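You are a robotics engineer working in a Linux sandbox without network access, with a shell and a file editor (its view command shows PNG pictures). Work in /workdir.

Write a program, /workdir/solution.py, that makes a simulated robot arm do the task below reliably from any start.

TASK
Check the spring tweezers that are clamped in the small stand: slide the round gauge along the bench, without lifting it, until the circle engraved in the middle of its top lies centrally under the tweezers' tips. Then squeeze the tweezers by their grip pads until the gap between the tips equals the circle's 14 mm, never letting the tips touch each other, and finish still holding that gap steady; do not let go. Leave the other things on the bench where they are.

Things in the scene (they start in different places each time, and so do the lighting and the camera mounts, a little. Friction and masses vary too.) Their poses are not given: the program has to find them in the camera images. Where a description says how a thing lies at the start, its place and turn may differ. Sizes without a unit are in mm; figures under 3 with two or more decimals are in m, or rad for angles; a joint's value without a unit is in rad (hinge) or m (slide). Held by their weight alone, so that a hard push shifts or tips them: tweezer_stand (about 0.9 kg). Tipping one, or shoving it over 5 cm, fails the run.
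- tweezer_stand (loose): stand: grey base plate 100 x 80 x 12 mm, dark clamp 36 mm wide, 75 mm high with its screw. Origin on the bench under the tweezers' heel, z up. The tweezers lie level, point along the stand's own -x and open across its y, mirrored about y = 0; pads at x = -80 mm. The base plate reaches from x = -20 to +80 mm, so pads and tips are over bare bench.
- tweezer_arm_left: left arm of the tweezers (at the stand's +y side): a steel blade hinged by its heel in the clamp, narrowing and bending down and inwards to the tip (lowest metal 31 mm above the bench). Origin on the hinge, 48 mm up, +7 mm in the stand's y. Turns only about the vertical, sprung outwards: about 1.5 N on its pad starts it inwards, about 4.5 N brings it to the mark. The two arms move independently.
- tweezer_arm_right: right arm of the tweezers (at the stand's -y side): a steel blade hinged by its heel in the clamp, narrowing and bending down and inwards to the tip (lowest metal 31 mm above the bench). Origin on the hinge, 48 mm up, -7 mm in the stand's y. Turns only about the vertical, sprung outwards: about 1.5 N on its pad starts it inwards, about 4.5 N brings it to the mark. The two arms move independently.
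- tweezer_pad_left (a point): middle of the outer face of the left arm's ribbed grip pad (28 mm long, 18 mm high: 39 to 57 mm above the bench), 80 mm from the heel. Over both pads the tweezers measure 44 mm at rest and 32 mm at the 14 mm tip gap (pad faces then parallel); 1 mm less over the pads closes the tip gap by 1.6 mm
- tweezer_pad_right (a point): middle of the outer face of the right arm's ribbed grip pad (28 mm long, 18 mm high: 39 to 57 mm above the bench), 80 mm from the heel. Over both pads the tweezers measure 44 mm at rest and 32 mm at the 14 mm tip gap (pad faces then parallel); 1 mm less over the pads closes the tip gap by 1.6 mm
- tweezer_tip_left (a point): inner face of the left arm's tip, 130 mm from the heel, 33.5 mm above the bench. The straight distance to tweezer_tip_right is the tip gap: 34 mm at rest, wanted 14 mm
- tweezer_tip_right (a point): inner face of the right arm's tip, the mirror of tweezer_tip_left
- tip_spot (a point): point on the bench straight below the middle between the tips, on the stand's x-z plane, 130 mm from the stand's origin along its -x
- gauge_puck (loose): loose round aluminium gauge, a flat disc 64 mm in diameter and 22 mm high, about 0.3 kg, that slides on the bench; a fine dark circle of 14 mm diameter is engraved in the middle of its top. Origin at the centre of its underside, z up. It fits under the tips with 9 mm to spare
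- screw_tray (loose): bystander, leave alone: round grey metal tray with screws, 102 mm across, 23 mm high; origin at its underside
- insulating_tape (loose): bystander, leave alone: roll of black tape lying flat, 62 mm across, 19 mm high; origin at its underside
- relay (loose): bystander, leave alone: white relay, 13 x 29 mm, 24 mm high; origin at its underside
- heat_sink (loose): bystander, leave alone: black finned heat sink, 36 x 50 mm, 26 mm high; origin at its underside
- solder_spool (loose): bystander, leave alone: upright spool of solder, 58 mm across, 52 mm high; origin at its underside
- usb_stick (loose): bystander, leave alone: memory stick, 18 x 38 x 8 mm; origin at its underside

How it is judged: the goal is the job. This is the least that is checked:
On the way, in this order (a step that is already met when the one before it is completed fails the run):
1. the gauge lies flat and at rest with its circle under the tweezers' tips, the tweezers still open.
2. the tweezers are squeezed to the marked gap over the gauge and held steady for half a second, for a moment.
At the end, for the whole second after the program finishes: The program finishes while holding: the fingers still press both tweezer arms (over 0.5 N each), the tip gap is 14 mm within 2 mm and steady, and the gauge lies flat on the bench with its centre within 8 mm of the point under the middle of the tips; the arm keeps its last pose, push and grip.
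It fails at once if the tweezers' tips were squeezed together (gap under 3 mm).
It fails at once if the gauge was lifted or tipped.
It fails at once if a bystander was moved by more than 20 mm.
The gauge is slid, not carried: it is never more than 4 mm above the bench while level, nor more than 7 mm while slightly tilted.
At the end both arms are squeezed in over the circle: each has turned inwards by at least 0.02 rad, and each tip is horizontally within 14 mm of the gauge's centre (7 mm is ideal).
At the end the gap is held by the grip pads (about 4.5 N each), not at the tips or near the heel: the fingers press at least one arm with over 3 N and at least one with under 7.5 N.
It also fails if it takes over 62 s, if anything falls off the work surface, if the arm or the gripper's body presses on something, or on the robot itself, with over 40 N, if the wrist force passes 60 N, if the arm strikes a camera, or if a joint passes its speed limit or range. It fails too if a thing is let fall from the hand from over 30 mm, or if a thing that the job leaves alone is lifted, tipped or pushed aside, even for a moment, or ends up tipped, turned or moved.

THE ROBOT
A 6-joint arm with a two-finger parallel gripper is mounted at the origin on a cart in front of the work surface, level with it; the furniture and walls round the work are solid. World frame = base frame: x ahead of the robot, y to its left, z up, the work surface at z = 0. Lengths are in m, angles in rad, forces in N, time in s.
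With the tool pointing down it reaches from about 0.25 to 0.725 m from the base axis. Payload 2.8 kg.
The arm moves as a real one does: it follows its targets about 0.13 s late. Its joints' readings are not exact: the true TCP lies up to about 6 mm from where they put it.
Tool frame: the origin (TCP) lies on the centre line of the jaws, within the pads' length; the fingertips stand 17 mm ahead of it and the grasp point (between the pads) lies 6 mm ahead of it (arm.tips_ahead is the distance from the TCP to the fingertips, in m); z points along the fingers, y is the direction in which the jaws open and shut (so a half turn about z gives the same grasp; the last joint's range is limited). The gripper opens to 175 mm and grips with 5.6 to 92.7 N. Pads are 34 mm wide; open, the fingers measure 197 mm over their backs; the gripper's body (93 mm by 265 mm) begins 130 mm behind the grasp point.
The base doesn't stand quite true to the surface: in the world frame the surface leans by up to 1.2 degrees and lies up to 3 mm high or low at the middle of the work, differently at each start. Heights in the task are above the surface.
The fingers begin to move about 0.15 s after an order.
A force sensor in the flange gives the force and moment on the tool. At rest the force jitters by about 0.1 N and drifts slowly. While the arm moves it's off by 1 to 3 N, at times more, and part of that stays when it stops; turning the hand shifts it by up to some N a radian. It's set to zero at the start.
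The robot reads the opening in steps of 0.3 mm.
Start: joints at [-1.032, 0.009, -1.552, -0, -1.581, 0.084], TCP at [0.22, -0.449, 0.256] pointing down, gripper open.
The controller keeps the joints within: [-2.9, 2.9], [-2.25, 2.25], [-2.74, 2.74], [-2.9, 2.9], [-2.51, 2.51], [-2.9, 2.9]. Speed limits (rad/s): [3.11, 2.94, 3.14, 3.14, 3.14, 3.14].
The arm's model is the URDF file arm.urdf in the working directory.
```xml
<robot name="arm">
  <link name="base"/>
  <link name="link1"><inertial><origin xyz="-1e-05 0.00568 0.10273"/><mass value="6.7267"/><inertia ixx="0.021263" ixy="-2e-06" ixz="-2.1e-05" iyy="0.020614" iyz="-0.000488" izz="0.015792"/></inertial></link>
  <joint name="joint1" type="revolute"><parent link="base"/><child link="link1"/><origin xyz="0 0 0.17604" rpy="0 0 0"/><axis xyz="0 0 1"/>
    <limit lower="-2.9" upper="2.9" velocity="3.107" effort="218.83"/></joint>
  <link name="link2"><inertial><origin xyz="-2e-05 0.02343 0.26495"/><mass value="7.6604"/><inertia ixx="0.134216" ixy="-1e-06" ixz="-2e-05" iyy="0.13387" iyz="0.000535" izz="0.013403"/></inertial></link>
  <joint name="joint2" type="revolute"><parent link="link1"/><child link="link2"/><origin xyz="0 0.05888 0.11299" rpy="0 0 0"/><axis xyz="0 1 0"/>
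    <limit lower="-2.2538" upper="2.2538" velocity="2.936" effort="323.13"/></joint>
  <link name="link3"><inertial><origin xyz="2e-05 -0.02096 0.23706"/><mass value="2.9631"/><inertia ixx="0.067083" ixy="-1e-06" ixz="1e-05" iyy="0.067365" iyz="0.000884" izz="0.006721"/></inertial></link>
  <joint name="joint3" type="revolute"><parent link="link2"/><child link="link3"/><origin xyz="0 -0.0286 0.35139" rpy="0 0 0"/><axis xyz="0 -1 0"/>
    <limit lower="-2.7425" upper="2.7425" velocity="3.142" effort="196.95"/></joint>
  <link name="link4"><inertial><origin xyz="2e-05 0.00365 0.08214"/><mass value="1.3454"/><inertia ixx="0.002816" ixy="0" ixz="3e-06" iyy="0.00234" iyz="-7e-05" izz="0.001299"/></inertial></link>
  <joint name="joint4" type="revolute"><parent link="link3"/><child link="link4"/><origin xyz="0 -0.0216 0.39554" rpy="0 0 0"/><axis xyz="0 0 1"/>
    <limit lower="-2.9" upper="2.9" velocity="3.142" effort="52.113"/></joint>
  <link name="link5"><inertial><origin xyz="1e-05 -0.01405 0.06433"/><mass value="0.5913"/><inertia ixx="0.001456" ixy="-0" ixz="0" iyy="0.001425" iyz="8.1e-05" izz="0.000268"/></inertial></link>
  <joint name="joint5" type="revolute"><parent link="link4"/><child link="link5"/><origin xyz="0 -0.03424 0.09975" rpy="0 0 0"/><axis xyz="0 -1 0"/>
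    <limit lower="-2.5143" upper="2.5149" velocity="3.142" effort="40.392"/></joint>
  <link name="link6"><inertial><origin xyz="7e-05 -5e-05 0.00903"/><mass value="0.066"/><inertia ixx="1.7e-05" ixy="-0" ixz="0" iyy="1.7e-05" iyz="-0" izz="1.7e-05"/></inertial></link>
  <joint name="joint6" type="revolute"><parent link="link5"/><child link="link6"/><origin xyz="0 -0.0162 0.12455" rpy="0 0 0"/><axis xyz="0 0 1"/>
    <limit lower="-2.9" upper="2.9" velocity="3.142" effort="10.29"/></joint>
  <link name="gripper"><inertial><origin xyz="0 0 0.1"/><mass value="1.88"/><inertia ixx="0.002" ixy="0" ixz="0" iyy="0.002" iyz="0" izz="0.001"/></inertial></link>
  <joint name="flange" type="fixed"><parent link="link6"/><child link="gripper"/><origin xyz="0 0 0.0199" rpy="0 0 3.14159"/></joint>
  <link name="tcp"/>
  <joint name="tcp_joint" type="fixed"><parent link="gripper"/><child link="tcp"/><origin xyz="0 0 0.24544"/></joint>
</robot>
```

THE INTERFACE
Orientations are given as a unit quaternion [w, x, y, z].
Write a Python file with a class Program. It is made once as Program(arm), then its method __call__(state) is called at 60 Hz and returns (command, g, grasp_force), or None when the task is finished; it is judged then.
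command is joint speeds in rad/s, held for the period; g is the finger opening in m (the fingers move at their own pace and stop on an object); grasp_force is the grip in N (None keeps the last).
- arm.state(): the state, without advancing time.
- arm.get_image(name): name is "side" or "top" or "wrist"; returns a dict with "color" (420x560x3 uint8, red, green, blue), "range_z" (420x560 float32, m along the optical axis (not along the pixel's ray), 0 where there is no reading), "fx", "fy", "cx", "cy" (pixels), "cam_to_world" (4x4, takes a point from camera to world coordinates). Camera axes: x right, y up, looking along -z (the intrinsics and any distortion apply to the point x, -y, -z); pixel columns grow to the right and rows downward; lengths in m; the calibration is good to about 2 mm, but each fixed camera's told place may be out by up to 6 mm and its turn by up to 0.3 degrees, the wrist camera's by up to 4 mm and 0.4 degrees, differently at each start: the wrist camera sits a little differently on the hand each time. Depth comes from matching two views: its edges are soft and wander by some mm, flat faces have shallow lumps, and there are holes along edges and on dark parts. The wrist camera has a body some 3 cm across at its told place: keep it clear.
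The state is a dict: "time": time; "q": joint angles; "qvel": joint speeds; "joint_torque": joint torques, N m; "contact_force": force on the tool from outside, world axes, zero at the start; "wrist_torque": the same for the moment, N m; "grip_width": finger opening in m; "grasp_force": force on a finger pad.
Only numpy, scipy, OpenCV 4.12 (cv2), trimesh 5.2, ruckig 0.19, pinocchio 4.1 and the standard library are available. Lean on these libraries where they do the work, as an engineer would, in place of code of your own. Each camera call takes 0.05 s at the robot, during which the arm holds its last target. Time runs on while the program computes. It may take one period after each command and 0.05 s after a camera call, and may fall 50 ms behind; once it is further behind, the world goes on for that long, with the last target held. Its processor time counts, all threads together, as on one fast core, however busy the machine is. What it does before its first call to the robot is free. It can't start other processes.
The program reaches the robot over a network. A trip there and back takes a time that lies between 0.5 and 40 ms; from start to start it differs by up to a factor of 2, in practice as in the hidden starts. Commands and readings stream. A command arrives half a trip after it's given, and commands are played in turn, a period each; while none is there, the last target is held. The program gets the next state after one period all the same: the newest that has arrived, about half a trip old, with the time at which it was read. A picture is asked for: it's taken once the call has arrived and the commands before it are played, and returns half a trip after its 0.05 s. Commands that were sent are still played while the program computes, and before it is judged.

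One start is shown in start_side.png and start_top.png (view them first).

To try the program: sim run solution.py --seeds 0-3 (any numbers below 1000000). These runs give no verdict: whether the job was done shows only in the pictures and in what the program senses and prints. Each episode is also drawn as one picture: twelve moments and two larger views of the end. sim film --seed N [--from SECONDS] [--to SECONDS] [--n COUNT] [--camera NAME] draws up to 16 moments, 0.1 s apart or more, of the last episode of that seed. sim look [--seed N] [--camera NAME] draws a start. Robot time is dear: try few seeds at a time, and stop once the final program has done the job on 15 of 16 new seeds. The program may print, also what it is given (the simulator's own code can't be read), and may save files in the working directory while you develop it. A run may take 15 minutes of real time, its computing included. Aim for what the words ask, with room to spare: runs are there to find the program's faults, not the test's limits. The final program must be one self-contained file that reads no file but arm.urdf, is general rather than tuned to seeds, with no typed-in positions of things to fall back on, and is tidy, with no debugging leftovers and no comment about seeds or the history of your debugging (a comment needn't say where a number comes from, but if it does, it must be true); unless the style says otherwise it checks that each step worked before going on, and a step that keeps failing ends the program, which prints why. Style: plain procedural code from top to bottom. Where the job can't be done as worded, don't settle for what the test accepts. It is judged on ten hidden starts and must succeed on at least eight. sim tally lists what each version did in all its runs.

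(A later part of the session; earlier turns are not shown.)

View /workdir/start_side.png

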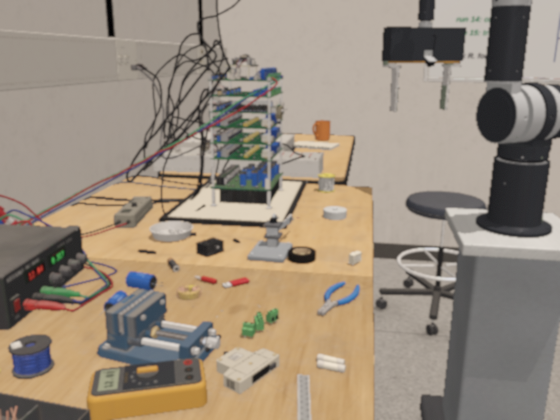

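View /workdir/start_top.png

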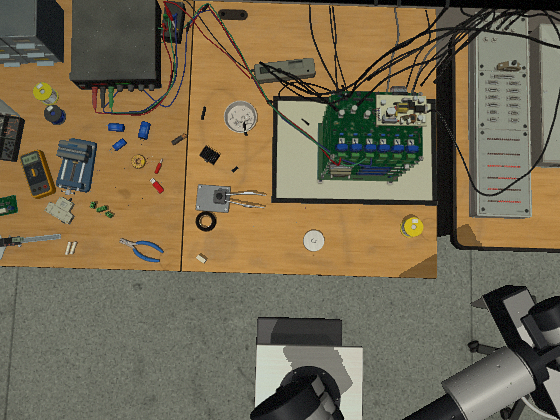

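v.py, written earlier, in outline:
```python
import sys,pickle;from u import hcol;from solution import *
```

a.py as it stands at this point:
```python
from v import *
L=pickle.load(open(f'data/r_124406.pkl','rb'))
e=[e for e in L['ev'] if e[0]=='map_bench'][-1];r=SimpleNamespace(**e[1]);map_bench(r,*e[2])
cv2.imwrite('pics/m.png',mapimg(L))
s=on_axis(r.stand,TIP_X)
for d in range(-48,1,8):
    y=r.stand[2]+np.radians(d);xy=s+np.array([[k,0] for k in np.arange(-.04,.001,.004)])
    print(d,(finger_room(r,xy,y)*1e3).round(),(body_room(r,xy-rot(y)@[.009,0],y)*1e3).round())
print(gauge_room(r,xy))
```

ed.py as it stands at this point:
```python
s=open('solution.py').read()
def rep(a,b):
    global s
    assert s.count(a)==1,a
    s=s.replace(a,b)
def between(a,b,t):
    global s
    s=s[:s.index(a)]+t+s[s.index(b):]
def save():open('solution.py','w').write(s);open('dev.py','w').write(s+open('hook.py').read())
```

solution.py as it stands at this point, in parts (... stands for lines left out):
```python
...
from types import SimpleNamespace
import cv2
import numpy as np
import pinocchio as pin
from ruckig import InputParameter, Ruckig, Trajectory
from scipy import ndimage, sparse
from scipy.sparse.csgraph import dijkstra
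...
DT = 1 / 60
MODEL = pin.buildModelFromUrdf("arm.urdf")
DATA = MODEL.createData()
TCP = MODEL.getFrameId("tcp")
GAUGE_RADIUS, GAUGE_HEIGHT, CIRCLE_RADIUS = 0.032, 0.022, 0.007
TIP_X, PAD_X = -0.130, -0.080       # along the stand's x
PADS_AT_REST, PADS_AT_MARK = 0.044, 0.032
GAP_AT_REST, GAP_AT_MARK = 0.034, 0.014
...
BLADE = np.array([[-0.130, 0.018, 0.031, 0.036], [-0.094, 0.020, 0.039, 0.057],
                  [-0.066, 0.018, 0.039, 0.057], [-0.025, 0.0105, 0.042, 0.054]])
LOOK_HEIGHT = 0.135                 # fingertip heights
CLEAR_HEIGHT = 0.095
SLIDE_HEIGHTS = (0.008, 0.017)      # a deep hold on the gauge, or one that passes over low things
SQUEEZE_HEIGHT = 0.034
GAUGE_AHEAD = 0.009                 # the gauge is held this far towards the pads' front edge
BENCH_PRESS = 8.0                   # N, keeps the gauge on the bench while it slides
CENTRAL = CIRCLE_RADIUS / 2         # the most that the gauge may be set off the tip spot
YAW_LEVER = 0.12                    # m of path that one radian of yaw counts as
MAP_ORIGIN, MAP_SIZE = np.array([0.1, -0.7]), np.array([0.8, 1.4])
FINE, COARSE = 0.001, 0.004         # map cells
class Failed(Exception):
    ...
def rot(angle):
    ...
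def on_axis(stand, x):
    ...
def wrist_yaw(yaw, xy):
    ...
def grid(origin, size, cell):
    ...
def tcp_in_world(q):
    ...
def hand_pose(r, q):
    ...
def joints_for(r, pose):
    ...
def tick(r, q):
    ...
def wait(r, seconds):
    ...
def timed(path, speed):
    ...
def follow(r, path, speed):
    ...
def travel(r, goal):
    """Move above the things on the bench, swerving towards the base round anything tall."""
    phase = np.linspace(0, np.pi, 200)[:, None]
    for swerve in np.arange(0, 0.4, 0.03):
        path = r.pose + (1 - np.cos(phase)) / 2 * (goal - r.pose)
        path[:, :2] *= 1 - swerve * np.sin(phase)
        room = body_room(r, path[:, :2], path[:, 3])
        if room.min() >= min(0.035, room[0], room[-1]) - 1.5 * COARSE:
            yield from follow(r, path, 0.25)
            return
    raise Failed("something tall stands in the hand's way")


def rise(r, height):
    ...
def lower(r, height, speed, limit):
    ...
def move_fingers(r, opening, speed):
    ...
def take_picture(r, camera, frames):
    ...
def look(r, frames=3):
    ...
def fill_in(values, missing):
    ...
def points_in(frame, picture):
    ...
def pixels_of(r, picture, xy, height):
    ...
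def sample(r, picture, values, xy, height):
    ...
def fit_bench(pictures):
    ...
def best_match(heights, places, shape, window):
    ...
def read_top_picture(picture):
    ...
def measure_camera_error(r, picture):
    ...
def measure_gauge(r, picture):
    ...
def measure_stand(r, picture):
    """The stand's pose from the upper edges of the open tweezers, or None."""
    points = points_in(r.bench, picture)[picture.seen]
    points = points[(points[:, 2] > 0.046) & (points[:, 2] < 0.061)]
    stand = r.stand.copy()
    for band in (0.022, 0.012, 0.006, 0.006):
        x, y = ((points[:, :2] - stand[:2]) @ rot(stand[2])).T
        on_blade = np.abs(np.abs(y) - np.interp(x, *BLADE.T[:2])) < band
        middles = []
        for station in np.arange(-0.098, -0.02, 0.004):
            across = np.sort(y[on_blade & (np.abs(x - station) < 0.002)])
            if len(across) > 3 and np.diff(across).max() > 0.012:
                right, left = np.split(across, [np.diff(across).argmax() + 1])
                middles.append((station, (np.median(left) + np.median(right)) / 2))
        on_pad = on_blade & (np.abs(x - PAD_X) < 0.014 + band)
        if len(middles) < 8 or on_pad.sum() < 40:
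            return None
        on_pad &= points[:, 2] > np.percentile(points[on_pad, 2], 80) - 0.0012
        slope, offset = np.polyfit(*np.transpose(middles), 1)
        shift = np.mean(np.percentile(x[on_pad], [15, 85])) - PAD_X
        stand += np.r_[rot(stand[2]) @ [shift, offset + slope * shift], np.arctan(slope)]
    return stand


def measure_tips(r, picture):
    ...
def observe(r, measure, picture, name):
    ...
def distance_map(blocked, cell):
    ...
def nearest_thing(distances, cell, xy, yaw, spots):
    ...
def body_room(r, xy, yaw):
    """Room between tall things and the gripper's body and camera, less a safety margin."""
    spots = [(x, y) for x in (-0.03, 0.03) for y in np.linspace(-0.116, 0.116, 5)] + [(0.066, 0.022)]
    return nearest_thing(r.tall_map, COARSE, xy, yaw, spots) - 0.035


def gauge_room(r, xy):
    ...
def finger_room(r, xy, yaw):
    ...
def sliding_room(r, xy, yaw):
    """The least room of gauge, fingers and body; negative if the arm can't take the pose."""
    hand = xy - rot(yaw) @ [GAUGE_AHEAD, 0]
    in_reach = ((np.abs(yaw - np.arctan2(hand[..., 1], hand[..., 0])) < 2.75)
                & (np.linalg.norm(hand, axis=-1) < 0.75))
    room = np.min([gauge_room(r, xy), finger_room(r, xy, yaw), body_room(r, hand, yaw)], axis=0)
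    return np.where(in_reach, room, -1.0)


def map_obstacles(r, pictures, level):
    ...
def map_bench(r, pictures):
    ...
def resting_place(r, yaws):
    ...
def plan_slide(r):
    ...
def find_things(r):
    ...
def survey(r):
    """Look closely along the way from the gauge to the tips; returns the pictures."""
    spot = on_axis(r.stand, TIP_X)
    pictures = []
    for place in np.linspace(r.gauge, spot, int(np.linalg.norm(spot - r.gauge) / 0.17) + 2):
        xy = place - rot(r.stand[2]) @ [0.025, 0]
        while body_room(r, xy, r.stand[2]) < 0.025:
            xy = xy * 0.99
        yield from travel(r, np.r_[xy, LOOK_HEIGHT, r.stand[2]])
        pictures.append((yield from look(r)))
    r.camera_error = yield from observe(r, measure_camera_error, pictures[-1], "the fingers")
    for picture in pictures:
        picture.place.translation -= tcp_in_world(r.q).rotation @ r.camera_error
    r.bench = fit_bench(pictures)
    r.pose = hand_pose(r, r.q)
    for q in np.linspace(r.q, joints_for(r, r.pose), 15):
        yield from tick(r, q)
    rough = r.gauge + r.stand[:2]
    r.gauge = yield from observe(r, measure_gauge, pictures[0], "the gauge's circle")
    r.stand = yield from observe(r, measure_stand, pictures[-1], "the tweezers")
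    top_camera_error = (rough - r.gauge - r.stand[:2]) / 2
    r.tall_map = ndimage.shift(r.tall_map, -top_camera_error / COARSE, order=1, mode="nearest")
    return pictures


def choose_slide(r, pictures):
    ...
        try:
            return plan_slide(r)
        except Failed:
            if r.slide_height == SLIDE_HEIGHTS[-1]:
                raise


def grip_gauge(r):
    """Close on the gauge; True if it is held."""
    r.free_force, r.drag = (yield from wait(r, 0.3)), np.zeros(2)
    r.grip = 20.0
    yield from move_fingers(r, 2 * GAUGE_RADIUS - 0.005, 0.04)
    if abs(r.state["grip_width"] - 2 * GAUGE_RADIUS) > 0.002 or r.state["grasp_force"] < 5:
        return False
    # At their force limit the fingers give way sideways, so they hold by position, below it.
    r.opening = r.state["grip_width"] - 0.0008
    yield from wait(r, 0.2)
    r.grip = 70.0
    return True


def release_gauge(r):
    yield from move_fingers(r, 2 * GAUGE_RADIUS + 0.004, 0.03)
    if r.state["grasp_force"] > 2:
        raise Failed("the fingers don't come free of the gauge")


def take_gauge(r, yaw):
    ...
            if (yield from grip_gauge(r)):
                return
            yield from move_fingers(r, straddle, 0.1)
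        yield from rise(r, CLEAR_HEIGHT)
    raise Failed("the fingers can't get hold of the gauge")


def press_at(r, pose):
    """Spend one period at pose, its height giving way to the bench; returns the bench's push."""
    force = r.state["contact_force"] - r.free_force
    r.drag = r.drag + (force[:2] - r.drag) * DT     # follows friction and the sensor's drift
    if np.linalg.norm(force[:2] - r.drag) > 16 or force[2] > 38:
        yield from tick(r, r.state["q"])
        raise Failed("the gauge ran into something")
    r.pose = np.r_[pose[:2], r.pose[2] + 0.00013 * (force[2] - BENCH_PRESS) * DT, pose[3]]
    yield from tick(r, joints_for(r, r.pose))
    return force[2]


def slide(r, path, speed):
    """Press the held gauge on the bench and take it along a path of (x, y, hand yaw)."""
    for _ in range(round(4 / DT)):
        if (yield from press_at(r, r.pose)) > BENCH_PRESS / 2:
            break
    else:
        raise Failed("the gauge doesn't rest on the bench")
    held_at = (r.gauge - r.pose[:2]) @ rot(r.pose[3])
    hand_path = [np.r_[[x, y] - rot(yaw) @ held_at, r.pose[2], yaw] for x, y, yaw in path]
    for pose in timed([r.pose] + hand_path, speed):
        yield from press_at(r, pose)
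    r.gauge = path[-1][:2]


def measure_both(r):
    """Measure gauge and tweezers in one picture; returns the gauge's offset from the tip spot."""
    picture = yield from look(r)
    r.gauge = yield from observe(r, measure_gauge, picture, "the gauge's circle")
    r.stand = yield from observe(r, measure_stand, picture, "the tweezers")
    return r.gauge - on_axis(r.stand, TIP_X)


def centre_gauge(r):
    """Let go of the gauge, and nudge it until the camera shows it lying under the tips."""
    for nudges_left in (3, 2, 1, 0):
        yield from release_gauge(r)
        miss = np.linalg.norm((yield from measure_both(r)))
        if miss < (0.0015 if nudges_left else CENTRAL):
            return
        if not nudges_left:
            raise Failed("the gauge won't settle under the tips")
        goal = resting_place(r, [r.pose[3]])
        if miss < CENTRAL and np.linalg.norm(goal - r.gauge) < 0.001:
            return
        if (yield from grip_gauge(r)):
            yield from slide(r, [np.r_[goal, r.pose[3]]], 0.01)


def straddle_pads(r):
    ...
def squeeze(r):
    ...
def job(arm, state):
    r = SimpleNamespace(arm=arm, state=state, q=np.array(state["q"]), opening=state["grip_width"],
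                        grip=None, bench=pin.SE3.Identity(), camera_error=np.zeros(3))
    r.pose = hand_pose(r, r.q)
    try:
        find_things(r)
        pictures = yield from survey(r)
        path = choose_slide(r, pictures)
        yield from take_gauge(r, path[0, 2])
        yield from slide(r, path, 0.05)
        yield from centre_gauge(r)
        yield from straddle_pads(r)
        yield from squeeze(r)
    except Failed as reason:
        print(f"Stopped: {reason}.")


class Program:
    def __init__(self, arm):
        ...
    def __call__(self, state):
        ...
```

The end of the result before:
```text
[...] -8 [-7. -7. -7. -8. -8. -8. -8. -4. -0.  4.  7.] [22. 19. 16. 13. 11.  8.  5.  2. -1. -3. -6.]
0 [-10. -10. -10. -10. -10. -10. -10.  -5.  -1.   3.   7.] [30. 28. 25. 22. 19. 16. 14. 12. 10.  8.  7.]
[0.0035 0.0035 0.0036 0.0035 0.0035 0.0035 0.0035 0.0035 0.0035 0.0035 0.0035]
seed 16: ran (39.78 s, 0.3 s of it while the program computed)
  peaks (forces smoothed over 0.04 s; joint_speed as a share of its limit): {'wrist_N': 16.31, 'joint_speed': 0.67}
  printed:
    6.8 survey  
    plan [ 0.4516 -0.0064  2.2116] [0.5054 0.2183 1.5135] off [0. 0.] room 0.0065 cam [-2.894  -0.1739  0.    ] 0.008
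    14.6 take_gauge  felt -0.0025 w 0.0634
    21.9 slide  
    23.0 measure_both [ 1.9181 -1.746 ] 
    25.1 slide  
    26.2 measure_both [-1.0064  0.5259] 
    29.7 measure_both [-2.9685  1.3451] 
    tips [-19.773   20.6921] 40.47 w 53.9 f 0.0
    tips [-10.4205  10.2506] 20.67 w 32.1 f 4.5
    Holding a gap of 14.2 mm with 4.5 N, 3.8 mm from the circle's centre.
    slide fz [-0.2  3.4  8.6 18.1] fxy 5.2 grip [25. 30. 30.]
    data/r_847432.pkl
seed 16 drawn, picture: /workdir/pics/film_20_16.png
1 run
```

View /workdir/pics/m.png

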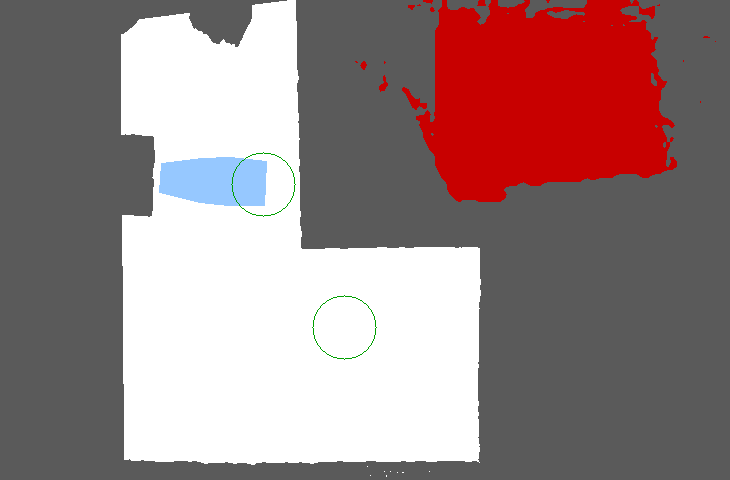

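```bash
cd /workdir; cat > a.py <<'E'
from v import *
for f in sys.argv[1:]:
    L=pickle.load(open(f'data/r_{f}.pkl','rb'));print(f)
    for e in L['ev']:
        if e[0]=='measure_stand':
            r=SimpleNamespace(**e[1]);p=e[2][0];r.stand=st=measure_stand(r,p);t=measure_tips(r,p)
            T=tcp_in_world(r.state['q']);x,y,z=points_in(T,p)[p.seen].T
            k=(abs(z+.03)<.02)&(abs(x)<.01)&(abs(abs(y)-r.state['grip_width']/2)<.01)
            print(' off',(r.gauge-on_axis(st,TIP_X))@rot(st[2])*1e3,'tipmid %.2f'%(t.mean()*1e3),'inhand',T.actInv(r.bench.act(np.r_[r.gauge,.022]))*1e3,'faces',[round(np.median(y[k&(s*y>0)])*1e3,1) for s in(-1,1)],r.state['grip_width'])
E
python a.py 847432 708586 137795 751515 931153
```

```text
847432
 off [-227.4326   40.8363] tipmid -0.26 inhand [-195.1278  -63.5094  128.0911] faces [np.float64(-87.4), np.float64(87.3)] 0.174895
 off [-1.6267 -2.0203] tipmid -0.60 inhand [7.4635 1.8699 0.4766] faces [np.float64(-33.9), np.float64(33.6)] 0.068117
 off [0.4624 1.037 ] tipmid -0.56 inhand [ 7.664   0.8392 -0.1382] faces [np.float64(-33.7), np.float64(33.7)] 0.068117
 off [1.1834 3.0366] tipmid 0.76 inhand [50.807   1.6836 90.7204] faces [np.float64(-55.1), np.float64(54.7)] 0.109934
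708586
 off [-343.3045  174.0588] tipmid -0.48 inhand [-314.0835 -188.9213  138.1442] faces [np.float64(-87.6), np.float64(87.5)] 0.174895
 off [-0.8669 -2.6078] tipmid -0.91 inhand [9.0548 0.2232 5.2734] faces [np.float64(-31.4), np.float64(31.3)] 0.06312
 off [-0.1258 -1.2458] tipmid -0.89 inhand [8.9535 0.2222 5.217 ] faces [np.float64(-31.5), np.float64(31.5)] 0.06312
 off [0.0971 0.3981] tipmid -0.75 inhand [9.0391 0.2198 5.2092] faces [np.float64(-31.3), np.float64(31.4)] 0.06312
 off [1.0141 4.7655] tipmid 0.88 inhand [51.642   4.131  90.8424] faces [np.float64(-54.9), np.float64(54.9)] 0.109934
137795
 off [-293.9838  -74.4606] tipmid -0.03 inhand [-262.7211   77.6103  137.3263] faces [np.float64(-87.8), np.float64(87.8)] 0.174895
 off [ 0.448  -1.3126] tipmid -0.89 inhand [ 8.6382 -0.092   4.5873] faces [np.float64(-31.5), np.float64(31.7)] 0.063383
 off [ 0.1388 -0.4431] tipmid -0.89 inhand [8.5506 0.0081 4.5271] faces [np.float64(-31.5), np.float64(31.8)] 0.063383
 off [1.0154 1.5345] tipmid 0.42 inhand [51.5894  0.6139 91.0447] faces [np.float64(-55.0), np.float64(55.1)] 0.109934
751515
 off [-129.6255   99.1825] tipmid -0.66 inhand [ -95.5536 -114.1448  135.867 ] faces [np.float64(-87.2), np.float64(87.4)] 0.174895
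 off [ 0.703  -0.6163] tipmid -0.47 inhand [ 8.8726 -0.3742  1.5304] faces [np.float64(-31.4), np.float64(31.2)] 0.06312
 off [1.4485 1.3493] tipmid 1.01 inhand [49.9635  0.0643 91.003 ] faces [np.float64(-54.7), np.float64(54.8)] 0.109934
931153
 off [-348.0721   17.2584] tipmid -0.59 inhand [-320.69    -26.2825  130.3441] faces [np.float64(-86.9), np.float64(87.4)] 0.174895
 off [-0.5696  0.0005] tipmid 0.11 inhand [ 9.0813 -0.0102  1.1979] faces [np.float64(-31.3), np.float64(31.3)] 0.06312
 off [0.5465 0.8015] tipmid 0.22 inhand [52.1872 -0.2142 91.0182] faces [np.float64(-54.7), np.float64(54.6)] 0.109934
```

```bash
cd /workdir; python - <<'E'
from ed import *
between('def grip_gauge','def release_gauge','''def grip_gauge(r):
    """Close on the gauge; True if it is held."""
    r.free_force, r.drag = (yield from wait(r, 0.3)), np.zeros(2)
    r.grip = 25.0
    yield from move_fingers(r, 2 * GAUGE_RADIUS - 0.005, 0.04)
    return abs(r.state["grip_width"] - 2 * GAUGE_RADIUS) < 0.002 and r.state["grasp_force"] > 5


''')
rep("def press_at(r, pose):","def press_at(r, pose, press):")
rep("(force[2] - BENCH_PRESS)","(force[2] - press)")
between('def slide(','def measure_both','''def slide(r, path):
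    """Press the held gauge on the bench, take it along a path of (x, y, hand yaw), and ease off."""
    held_at = gauge_in_hand(r)
    for _ in range(round(4 / DT)):
        if (yield from press_at(r, r.pose, BENCH_PRESS)) > BENCH_PRESS / 2:
            break
    else:
        raise Failed("the gauge doesn't rest on the bench")
    hand_path = [np.r_[[x, y] - rot(yaw) @ held_at, r.pose[2], yaw] for x, y, yaw in path]
    for pose in timed([r.pose] + hand_path, 0.05):
        yield from press_at(r, pose, BENCH_PRESS)
    # The drag holds the arm back by some mm; it catches up as the press goes.
    for _ in range(round(1.5 / DT)):
        if (yield from press_at(r, r.pose, -2.0)) < 1.0:
            break
    r.gauge = path[-1, :2]


''')
rep('def press_at(','''def gauge_in_hand(r):
    """Where the closed fingers hold the gauge, which they centre between them."""
    hand = hand_pose(r, r.state["q"])
    return (r.gauge - hand[:2]) @ rot(hand[3]) * [1, 0]


def press_at(''')
rep('''            yield from slide(r, [np.r_[goal, r.pose[3]]], 0.01)
''','''            shift = goal - rot(r.pose[3]) @ gauge_in_hand(r) - hand_pose(r, r.state["q"])[:2]
            yield from follow(r, [r.pose, r.pose + np.r_[shift, 0, 0]], 0.01)
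''')
rep("slide(r, path, 0.05)","slide(r, path)")
rep("spots) - 0.035","spots) - 0.029")
rep("body_room(r, xy, r.stand[2]) < 0.025","body_room(r, xy, r.stand[2]) < 0.03")
rep("min(0.035, room[0]","min(0.04, room[0]")
rep("body_room(r, hand, yaw)]","body_room(r, hand, yaw) / 2]")
rep("The least room of gauge, fingers and body; negative if the arm can't take the pose.","The least room of gauge, fingers and body (counted half); negative if out of reach.")
rep('''            across = np.sort(y[on_blade & (np.abs(x - station) < 0.002)])
            if len(across) > 3 and np.diff(across).max() > 0.012:
                right, left = np.split(across, [np.diff(across).argmax() + 1])
                middles.append((station, (np.median(left) + np.median(right)) / 2))
''','''            cut = np.flatnonzero(on_blade & (np.abs(x - station) < 0.002))
            cut = cut[np.argsort(y[cut])]
            if len(cut) > 3 and np.diff(y[cut]).max() > 0.012:
                blades = np.split(cut, [np.diff(y[cut]).argmax() + 1])
                edges = [y[blade][z[blade] > z[blade].max() - 0.002].mean() for blade in blades]
                middles.append((station, np.mean(edges)))
''')
rep("    stand = r.stand.copy()\n","    stand, z = r.stand.copy(), points[:, 2]\n")
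rep("on_pad &= points[:, 2] > np.percentile(points[on_pad, 2], 80)","on_pad &= z > np.percentile(z[on_pad], 80)")
save()
E
python a.py 847432 708586 137795 | cut -c1-50;  sim run dev.py --seeds 16,25,11
```

```text
847432
 off [-227.5209   40.1687] tipmid -0.47 inhand [-1
 off [-1.5964 -1.6866] tipmid -0.26 inhand [7.4635
 off [0.464  1.4087] tipmid -0.17 inhand [ 7.664  
 off [1.245  2.7639] tipmid 0.50 inhand [50.807   
708586
 off [-342.9927  174.7861] tipmid -0.32 inhand [-3
 off [-0.8695 -2.3286] tipmid -0.62 inhand [9.0548
 off [-0.1022 -0.9851] tipmid -0.61 inhand [8.9535
 off [0.0997 0.6869] tipmid -0.44 inhand [9.0391 0
 off [1.0264 4.7446] tipmid 0.85 inhand [51.642   
137795
 off [-294.2645  -73.2862] tipmid 0.14 inhand [-26
 off [ 0.4475 -0.8907] tipmid -0.47 inhand [ 8.638
 off [ 0.1388 -0.2067] tipmid -0.64 inhand [8.5506
 off [1.0173 1.4465] tipmid 0.32 inhand [51.5894  
seed 16: ran (37.68 s, 0.44 s of it while the program computed)
  peaks (forces smoothed over 0.04 s; joint_speed as a share of its limit): {'wrist_N': 17.03, 'joint_speed': 0.67}
  printed:
    6.9 survey  
    plan [ 0.4516 -0.0068  2.3508] [0.5053 0.2186 1.513 ] off [0. 0.] room 0.0065 cam [-2.8501 -0.147   0.    ] 0.008
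    14.6 take_gauge  felt -0.0025 w 0.0631
    22.9 slide  
    24.1 measure_both [-0.3876 -0.2734] 
    27.6 measure_both [-1.6165  0.7308] 
    tips [-19.8421  20.6453] 40.49 w 53.9 f 0.0
    tips [-10.4585  10.4072] 20.87 w 32.1 f 4.6
    Holding a gap of 14.4 mm with 4.5 N, 2.2 mm from the circle's centre.
    slide fz [ 0.9  3.6  8.5 18.4] fxy 5.2 grip [25. 25. 25.]
    data/r_847432.pkl
seed 25: ran (48.06 s, 0.91 s of it while the program computed)
  peaks (forces smoothed over 0.04 s; joint_speed as a share of its limit): {'wrist_N': 18.06, 'joint_speed': 0.67}
  printed:
    7.1 survey  
    plan [ 0.4924  0.0852 -0.0156] [0.6366 0.166  1.5203] off [0. 0.] room 0.0008 cam [-1.9897 -2.532   0.    ] 0.017
    14.8 take_gauge  felt -0.0007 w 0.0621
    24.6 slide  
    25.7 measure_both [-2.6955 -0.5414] 
    28.1 measure_both [-2.2713 -0.2101] 
    30.5 measure_both [-2.2965 -0.3603] 
    32.9 measure_both [-2.2928 -0.52  ] 
    36.4 measure_both [-2.5591  0.7939] 
    tips [-19.9458  20.6356] 40.58 w 53.9 f 0.0
    tips [-10.9658   9.6327] 20.60 w 32.1 f 4.3
    tips [-10.6341  10.0268] 20.66 w 32.1 f 4.5
    Holding a gap of 14.1 mm with 4.5 N, 3.3 mm from the circle's centre.
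    slide fz [ 0.6  5.3  9.6 19.7] fxy 4.5 grip [25. 25. 25.]
    data/r_124406.pkl
seed 11: ran (43.23 s, 0.65 s of it while the program computed)
  peaks (forces smoothed over 0.04 s; joint_speed as a share of its limit): {'wrist_N': 15.24, 'joint_speed': 0.67}
  printed:
    8.4 survey  
    plan [ 0.4296 -0.1472  2.3425] [0.5796 0.2079 1.6444] off [0. 0.] room 0.0065 cam [-3.7381  1.8701  0.    ] 0.008
    16.2 take_gauge  felt 0.0019 w 0.0631
    28.6 slide  
    29.8 measure_both [ 0.2043 -0.2048] 
    33.3 measure_both [-1.1975  0.2181] 
    tips [-20.5156  20.5511] 41.07 w 53.9 f 0.0
    tips [-10.1721  10.8942] 21.07 w 32.1 f 4.6
    Holding a gap of 14.0 mm with 4.6 N, 0.9 mm from the circle's centre.
    slide fz [ 0.7  3.3  8.1 15.7] fxy 5.1 grip [25. 25. 25.]
    data/r_708586.pkl
seed 11 drawn, picture: /workdir/pics/film_23_11.png
seed 16 drawn, picture: /workdir/pics/film_23_16.png
seed 25 drawn, picture: /workdir/pics/film_23_25.png
3 run
```

```bash
cd /workdir; python - <<'E'
from v import *
L=pickle.load(open(f'data/r_124406.pkl','rb'))
e=[e for e in L['ev'] if e[0]=='map_bench'][-1];r=SimpleNamespace(**e[1]);map_bench(r,*e[2]);r.arm=SimpleNamespace(tips_ahead=.017)
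for e in L['ev']:
    if e[0]=='measure_stand':r.stand=e[3];print(resting_place(r,[1.5203])-e[1]['gauge'],e[1]['pose'],hand_pose(r,e[1]['state']['q']),e[1]['state']['contact_force'])
for t in L['ticks'][::12]:
    if 21<t[1]<30:print(t[0],'%.2f'%t[1],np.array(t[2:6]),(np.array(t[6:9])).round(1),'%.1f %.1f'%(t[9]*1e3,t[10]))
E
```

View /workdir/pics/film_23_25.png

```text
[0.1442 0.0808] [0.5727 0.126  0.1384 1.5708] [0.5731 0.1264 0.1404 1.5727] [0.6039 0.1872 0.2057]
[0.0027 0.0005] [0.6362 0.1572 0.0179 1.5203] [0.6364 0.1572 0.0181 1.5202] [0.9574 0.816  0.1517]
[0.0023 0.0002] [0.6362 0.1572 0.0179 1.5203] [0.6363 0.1572 0.0181 1.5202] [1.0162 1.0958 0.2677]
[0.0023 0.0004] [0.6362 0.1572 0.0179 1.5203] [0.6363 0.1571 0.0181 1.5202] [0.9142 0.7619 0.3284]
[0.0023 0.0005] [0.6362 0.1572 0.0179 1.5203] [0.6363 0.1571 0.0181 1.5202] [0.8958 0.7074 0.3942]
[ 0.0026 -0.0008] [ 0.641   0.2161  0.095  -1.6135] [ 0.6414  0.2153  0.0963 -1.6138] [-0.8055  0.0339  0.3813]
slide 21.17 [0.607  0.1669 0.0163 0.6649] [-1.7  0.4 11.8] 62.1 25.0
slide 21.37 [0.6104 0.1651 0.0164 0.7417] [-0.7  0.9 10.2] 62.1 25.0
slide 21.57 [0.6144 0.1638 0.0164 0.8171] [-0.8  0.7  9.6] 62.1 25.0
slide 21.77 [0.619  0.1632 0.0164 0.8911] [-1.7 -0.8 10.8] 62.1 25.0
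slide 21.97 [0.6232 0.1628 0.0165 0.9663] [-0.7  0.8 10.5] 62.1 25.0
slide 22.17 [0.6262 0.1624 0.0166 1.0457] [-0.7  0.2 10.4] 62.1 25.0
slide 22.37 [0.628  0.1621 0.0166 1.1276] [-0.4  0.9  9.5] 62.1 25.0
slide 22.57 [0.6293 0.1618 0.0166 1.2103] [-0.2  1.8 10. ] 62.1 25.0
slide 22.77 [0.6304 0.1615 0.0167 1.293 ] [0.7 1.6 9.3] 62.1 25.0
slide 22.97 [0.6317 0.1611 0.0167 1.3756] [-0.1  1.4  8.5] 62.1 25.0
slide 23.17 [0.6334 0.1604 0.0167 1.4573] [0.5 2.  8.9] 62.1 25.0
slide 23.37 [0.636  0.1577 0.0167 1.5194] [-0.5  2.7  8.8] 62.1 25.0
slide 23.57 [0.6362 0.1572 0.0169 1.5203] [-0.3  2.3 10.3] 62.1 25.0
slide 23.77 [0.6362 0.1572 0.0172 1.5203] [0.7 2.6 8. ] 62.1 25.0
slide 23.97 [0.6362 0.1572 0.0174 1.5203] [0.9 2.5 6.5] 62.1 25.0
slide 24.17 [0.6362 0.1572 0.0176 1.5203] [1.3 2.3 4.9] 62.1 25.0
slide 24.37 [0.6362 0.1572 0.0178 1.5203] [0.8 1.7 3. ] 62.1 25.0
 24.57 [0.6362 0.1572 0.0179 1.5203] [0.9 1.  0.8] 62.1 25.0
 24.77 [0.6362 0.1572 0.0179 1.5203] [ 1.2  0.9 -1.1] 62.1 25.0
 24.97 [0.6362 0.1572 0.0179 1.5203] [1.1 0.7 0.2] 65.0 0.0
 25.17 [0.6362 0.1572 0.0179 1.5203] [1.  0.7 0.4] 67.9 0.0
 25.37 [0.6362 0.1572 0.0179 1.5203] [1.  1.1 0.3] 68.1 0.0
measure_both 25.57 [0.6362 0.1572 0.0179 1.5203] [1.  0.8 0.2] 68.1 0.0
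 25.92 [0.6362 0.1572 0.0179 1.5203] [0.9 0.7 0.4] 68.1 0.0
 26.12 [0.6362 0.1572 0.0179 1.5203] [0.9 0.8 0.1] 68.1 0.0
 26.32 [0.6362 0.1572 0.0179 1.5203] [1.1 0.9 0.3] 68.1 0.0
 26.52 [0.6362 0.1572 0.0179 1.5203] [1.6 1.1 0. ] 63.1 3.9
 26.72 [0.6362 0.1572 0.0179 1.5203] [ 1.3  0.8 -0.1] 61.8 25.0
 26.92 [0.6362 0.1572 0.0179 1.5203] [1.4 0.9 0.1] 61.8 25.0
 27.12 [0.6362 0.1572 0.0179 1.5203] [ 1.4  0.7 -0. ] 61.8 25.0
 27.32 [0.6362 0.1572 0.0179 1.5203] [1.2 0.8 0.3] 64.2 0.0
 27.52 [0.6362 0.1572 0.0179 1.5203] [1.1 0.9 0.3] 67.9 0.0
 27.72 [0.6362 0.1572 0.0179 1.5203] [1.  1.2 0.5] 68.1 0.0
measure_both 27.92 [0.6362 0.1572 0.0179 1.5203] [1.  0.9 0.2] 68.1 0.0
measure_both 28.12 [0.6362 0.1572 0.0179 1.5203] [1.  1.1 0.3] 68.1 0.0
 28.48 [0.6362 0.1572 0.0179 1.5203] [0.9 1.1 0.2] 68.1 0.0
 28.68 [0.6362 0.1572 0.0179 1.5203] [0.8 1.  0.2] 68.1 0.0
 28.88 [0.6362 0.1572 0.0179 1.5203] [1.  1.  0.3] 64.2 0.0
 29.07 [0.6362 0.1572 0.0179 1.5203] [ 1.1  0.9 -0.2] 61.8 25.0
 29.27 [0.6362 0.1572 0.0179 1.5203] [ 1.3  0.9 -0.1] 61.8 25.0
 29.48 [0.6362 0.1572 0.0179 1.5203] [1.1 1.  0.3] 61.8 25.0
 29.68 [0.6362 0.1572 0.0179 1.5203] [0.5 0.7 0.5] 63.4 1.2
 29.88 [0.6362 0.1572 0.0179 1.5203] [0.8 0.9 0.4] 67.9 0.0
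```

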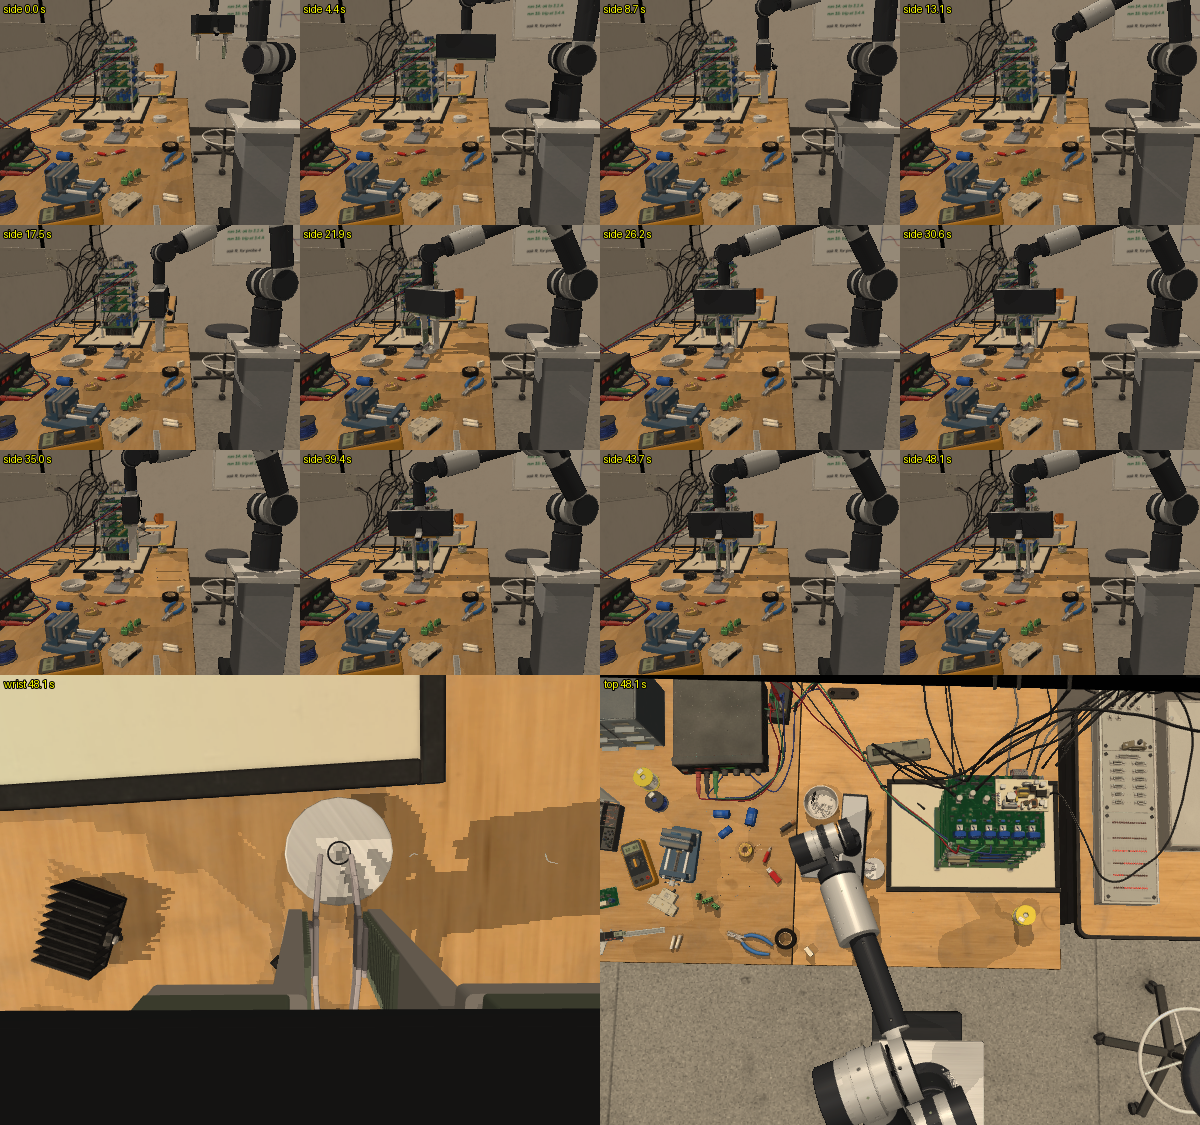

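```bash
cd /workdir; python - <<'E'
from ed import *
rep("2 * GAUGE_RADIUS - 0.005, 0.04","2 * GAUGE_RADIUS - 0.008, 0.04")
rep("2 * GAUGE_RADIUS) < 0.002","2 * GAUGE_RADIUS) < 0.004")
save()
E
sim run dev.py --seeds 100-107 | grep -v -e drawn -e survey -e printed
```

```text
seed 100: ran (41.69 s, 0.92 s of it while the program computed)
  peaks (forces smoothed over 0.04 s; joint_speed as a share of its limit): {'wrist_N': 17.56, 'joint_speed': 0.67}
    plan [ 0.4208 -0.086   2.4369] [0.5371 0.2454 1.7387] off [0. 0.] room 0.0065 cam [-3.3298  0.2103  0.    ] 0.008
    16.5 take_gauge  felt -0.0003 w 0.0634
    26.9 slide  
    28.2 measure_both [-0.8624 -0.7552] 
    31.6 measure_both [-1.557  -0.4633] 
    tips [-20.4764  20.2362] 40.71 w 53.9 f 0.0
    tips [-11.1079  10.0093] 21.12 w 32.1 f 4.6
    Holding a gap of 14.4 mm with 4.6 N, 2.1 mm from the circle's centre.
    slide fz [ 0.9  3.1  8.3 18.8] fxy 6.1 grip [25. 25. 25.]
    data/r_922712.pkl
seed 101: ran (34.13 s, 0.34 s of it while the program computed)
  peaks (forces smoothed over 0.04 s; joint_speed as a share of its limit): {'wrist_N': 15.81, 'joint_speed': 0.67}
    plan [0.496  0.1624 1.6324] [0.5084 0.2316 1.6324] off [0. 0.] room 0.0065 cam [-2.5929  0.8108  0.    ] 0.008
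    12.7 take_gauge  felt -0.0002 w 0.0629
    16.5 slide  
    17.8 measure_both [-1.2982 -1.0447] 
    20.6 measure_both [-0.0267  0.0831] 
    24.1 measure_both [-0.9323  1.4984] 
    tips [-20.2442  20.4777] 40.72 w 53.9 f 0.0
    tips [-10.8282   9.6712] 20.50 w 32.1 f 4.6
    Holding a gap of 13.8 mm with 4.6 N, 2.2 mm from the circle's centre.
    slide fz [ 0.9  1.3  9.8 17.9] fxy 6.8 grip [25. 25. 25.]
    data/r_551783.pkl
seed 102: ran (7.25 s, 0.49 s of it while the program computed)
  peaks (forces smoothed over 0.04 s; joint_speed as a share of its limit): {'wrist_N': 1.57, 'joint_speed': 0.2}
    Stopped: something that must stay put leaves no room to centre the gauge under the tips.
    data/r_110448.pkl
seed 103: ran (37.73 s, 0.45 s of it while the program computed)
  peaks (forces smoothed over 0.04 s; joint_speed as a share of its limit): {'wrist_N': 15.77, 'joint_speed': 0.67}
    plan [ 0.4792 -0.0056  2.398 ] [0.4975 0.1907 1.281 ] off [0. 0.] room 0.0066 cam [-1.9911  1.8201  0.    ] 0.008
    14.5 take_gauge  felt -0.0019 w 0.0634
    22.9 slide  
    24.1 measure_both [ 0.2373 -0.0904] 
    27.6 measure_both [0.4439 0.489 ] 
    tips [-21.1312  19.6066] 40.74 w 53.9 f 0.0
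    tips [-11.4011   9.1884] 20.59 w 32.1 f 4.6
    Holding a gap of 13.9 mm with 4.6 N, 0.6 mm from the circle's centre.
    slide fz [ 0.7  2.1  7.9 16.5] fxy 5.1 grip [25. 25. 25.]
    data/r_772163.pkl
seed 104: ran (40.25 s, 0.65 s of it while the program computed)
  peaks (forces smoothed over 0.04 s; joint_speed as a share of its limit): {'wrist_N': 20.82, 'joint_speed': 0.67}
    plan [ 0.4896 -0.0548  2.6095] [0.5154 0.2033 1.6321] off [0. 0.] room 0.0075 cam [-2.3219 -0.6237  0.    ] 0.008
    15.0 take_gauge  felt -0.0015 w 0.0631
    25.4 slide  
    26.7 measure_both [-1.1969 -0.5102] 
    30.2 measure_both [-1.8782  0.6695] 
    tips [-20.8657  19.7943] 40.66 w 53.9 f 0.0
    tips [-10.8306   9.7816] 20.61 w 32.1 f 4.4
    Holding a gap of 14.0 mm with 4.4 N, 2.0 mm from the circle's centre.
    slide fz [ 0.4  2.8  7.5 21.1] fxy 7.5 grip [25. 25. 25.]
    data/r_960796.pkl
seed 105: ran (37.73 s, 0.62 s of it while the program computed)
  peaks (forces smoothed over 0.04 s; joint_speed as a share of its limit): {'wrist_N': 17.65, 'joint_speed': 0.67}
    plan [ 0.5052 -0.034   0.3092] [0.4885 0.1926 1.0074] off [0. 0.] room 0.0063 cam [0.215  3.8158 0.    ] 0.008
    14.5 take_gauge  felt 0.0000 w 0.0634
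    23.0 slide  
    24.2 measure_both [-0.809 -0.154] 
    27.7 measure_both [-1.0213  1.5782] 
    tips [-20.0518  20.893 ] 40.94 w 53.9 f 0.0
    tips [-10.9095  10.2798] 21.19 w 32.1 f 4.6
    Holding a gap of 14.2 mm with 4.6 N, 2.6 mm from the circle's centre.
    slide fz [ 0.8  5.5  8.  20.6] fxy 6.4 grip [25. 25. 25.]
    data/r_76403.pkl
seed 106: ran (40.71 s, 0.82 s of it while the program computed)
  peaks (forces smoothed over 0.04 s; joint_speed as a share of its limit): {'wrist_N': 17.74, 'joint_speed': 0.67}
    plan [ 0.5076 -0.0012  2.5665] [0.4997 0.2249 1.5892] off [-0.  0.] room 0.0065 cam [-0.4003  0.5043  0.    ] 0.008
    14.9 take_gauge  felt -0.0001 w 0.0631
    24.3 slide  
    25.6 measure_both [-1.0232 -0.5791] 
    29.1 measure_both [-1.6813  0.1469] 
    tips [-19.8098  20.5819] 40.39 w 53.9 f 0.0
    tips [-11.18     9.1286] 20.31 w 32.1 f 4.6
    tips [-10.3329  10.0655] 20.40 w 32.1 f 4.4
    Holding a gap of 14.0 mm with 4.4 N, 2.2 mm from the circle's centre.
    slide fz [ 0.9  2.4  7.2 19.9] fxy 6.9 grip [25. 25. 25.]
    data/r_525135.pkl
seed 107: ran (46.04 s, 0.89 s of it while the program computed)
  peaks (forces smoothed over 0.04 s; joint_speed as a share of its limit): {'wrist_N': 17.64, 'joint_speed': 0.67}
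    plan [ 0.4732 -0.1236  0.3798] [0.5508 0.16   1.3571] off [0. 0.] room 0.0040 cam [-0.253   1.1635  0.    ] 0.017
    15.3 take_gauge  felt 0.0021 w 0.0621
    26.9 slide  
    28.1 measure_both [-2.6844  0.924 ] 
    31.1 measure_both [-0.3227 -0.1802] 
    34.5 measure_both [1.0563 1.3033] 
    tips [-21.298  19.668] 40.97 w 53.9 f 0.0
    tips [-11.7607   8.0018] 19.76 w 32.1 f 4.7
    tips [-11.5229   9.1798] 20.70 w 32.3 f 4.3
    Holding a gap of 13.7 mm with 4.3 N, 1.6 mm from the circle's centre.
    slide fz [ 1.   3.1  7.9 19.4] fxy 5.2 grip [25. 25. 25.]
    data/r_927254.pkl
8 run
```

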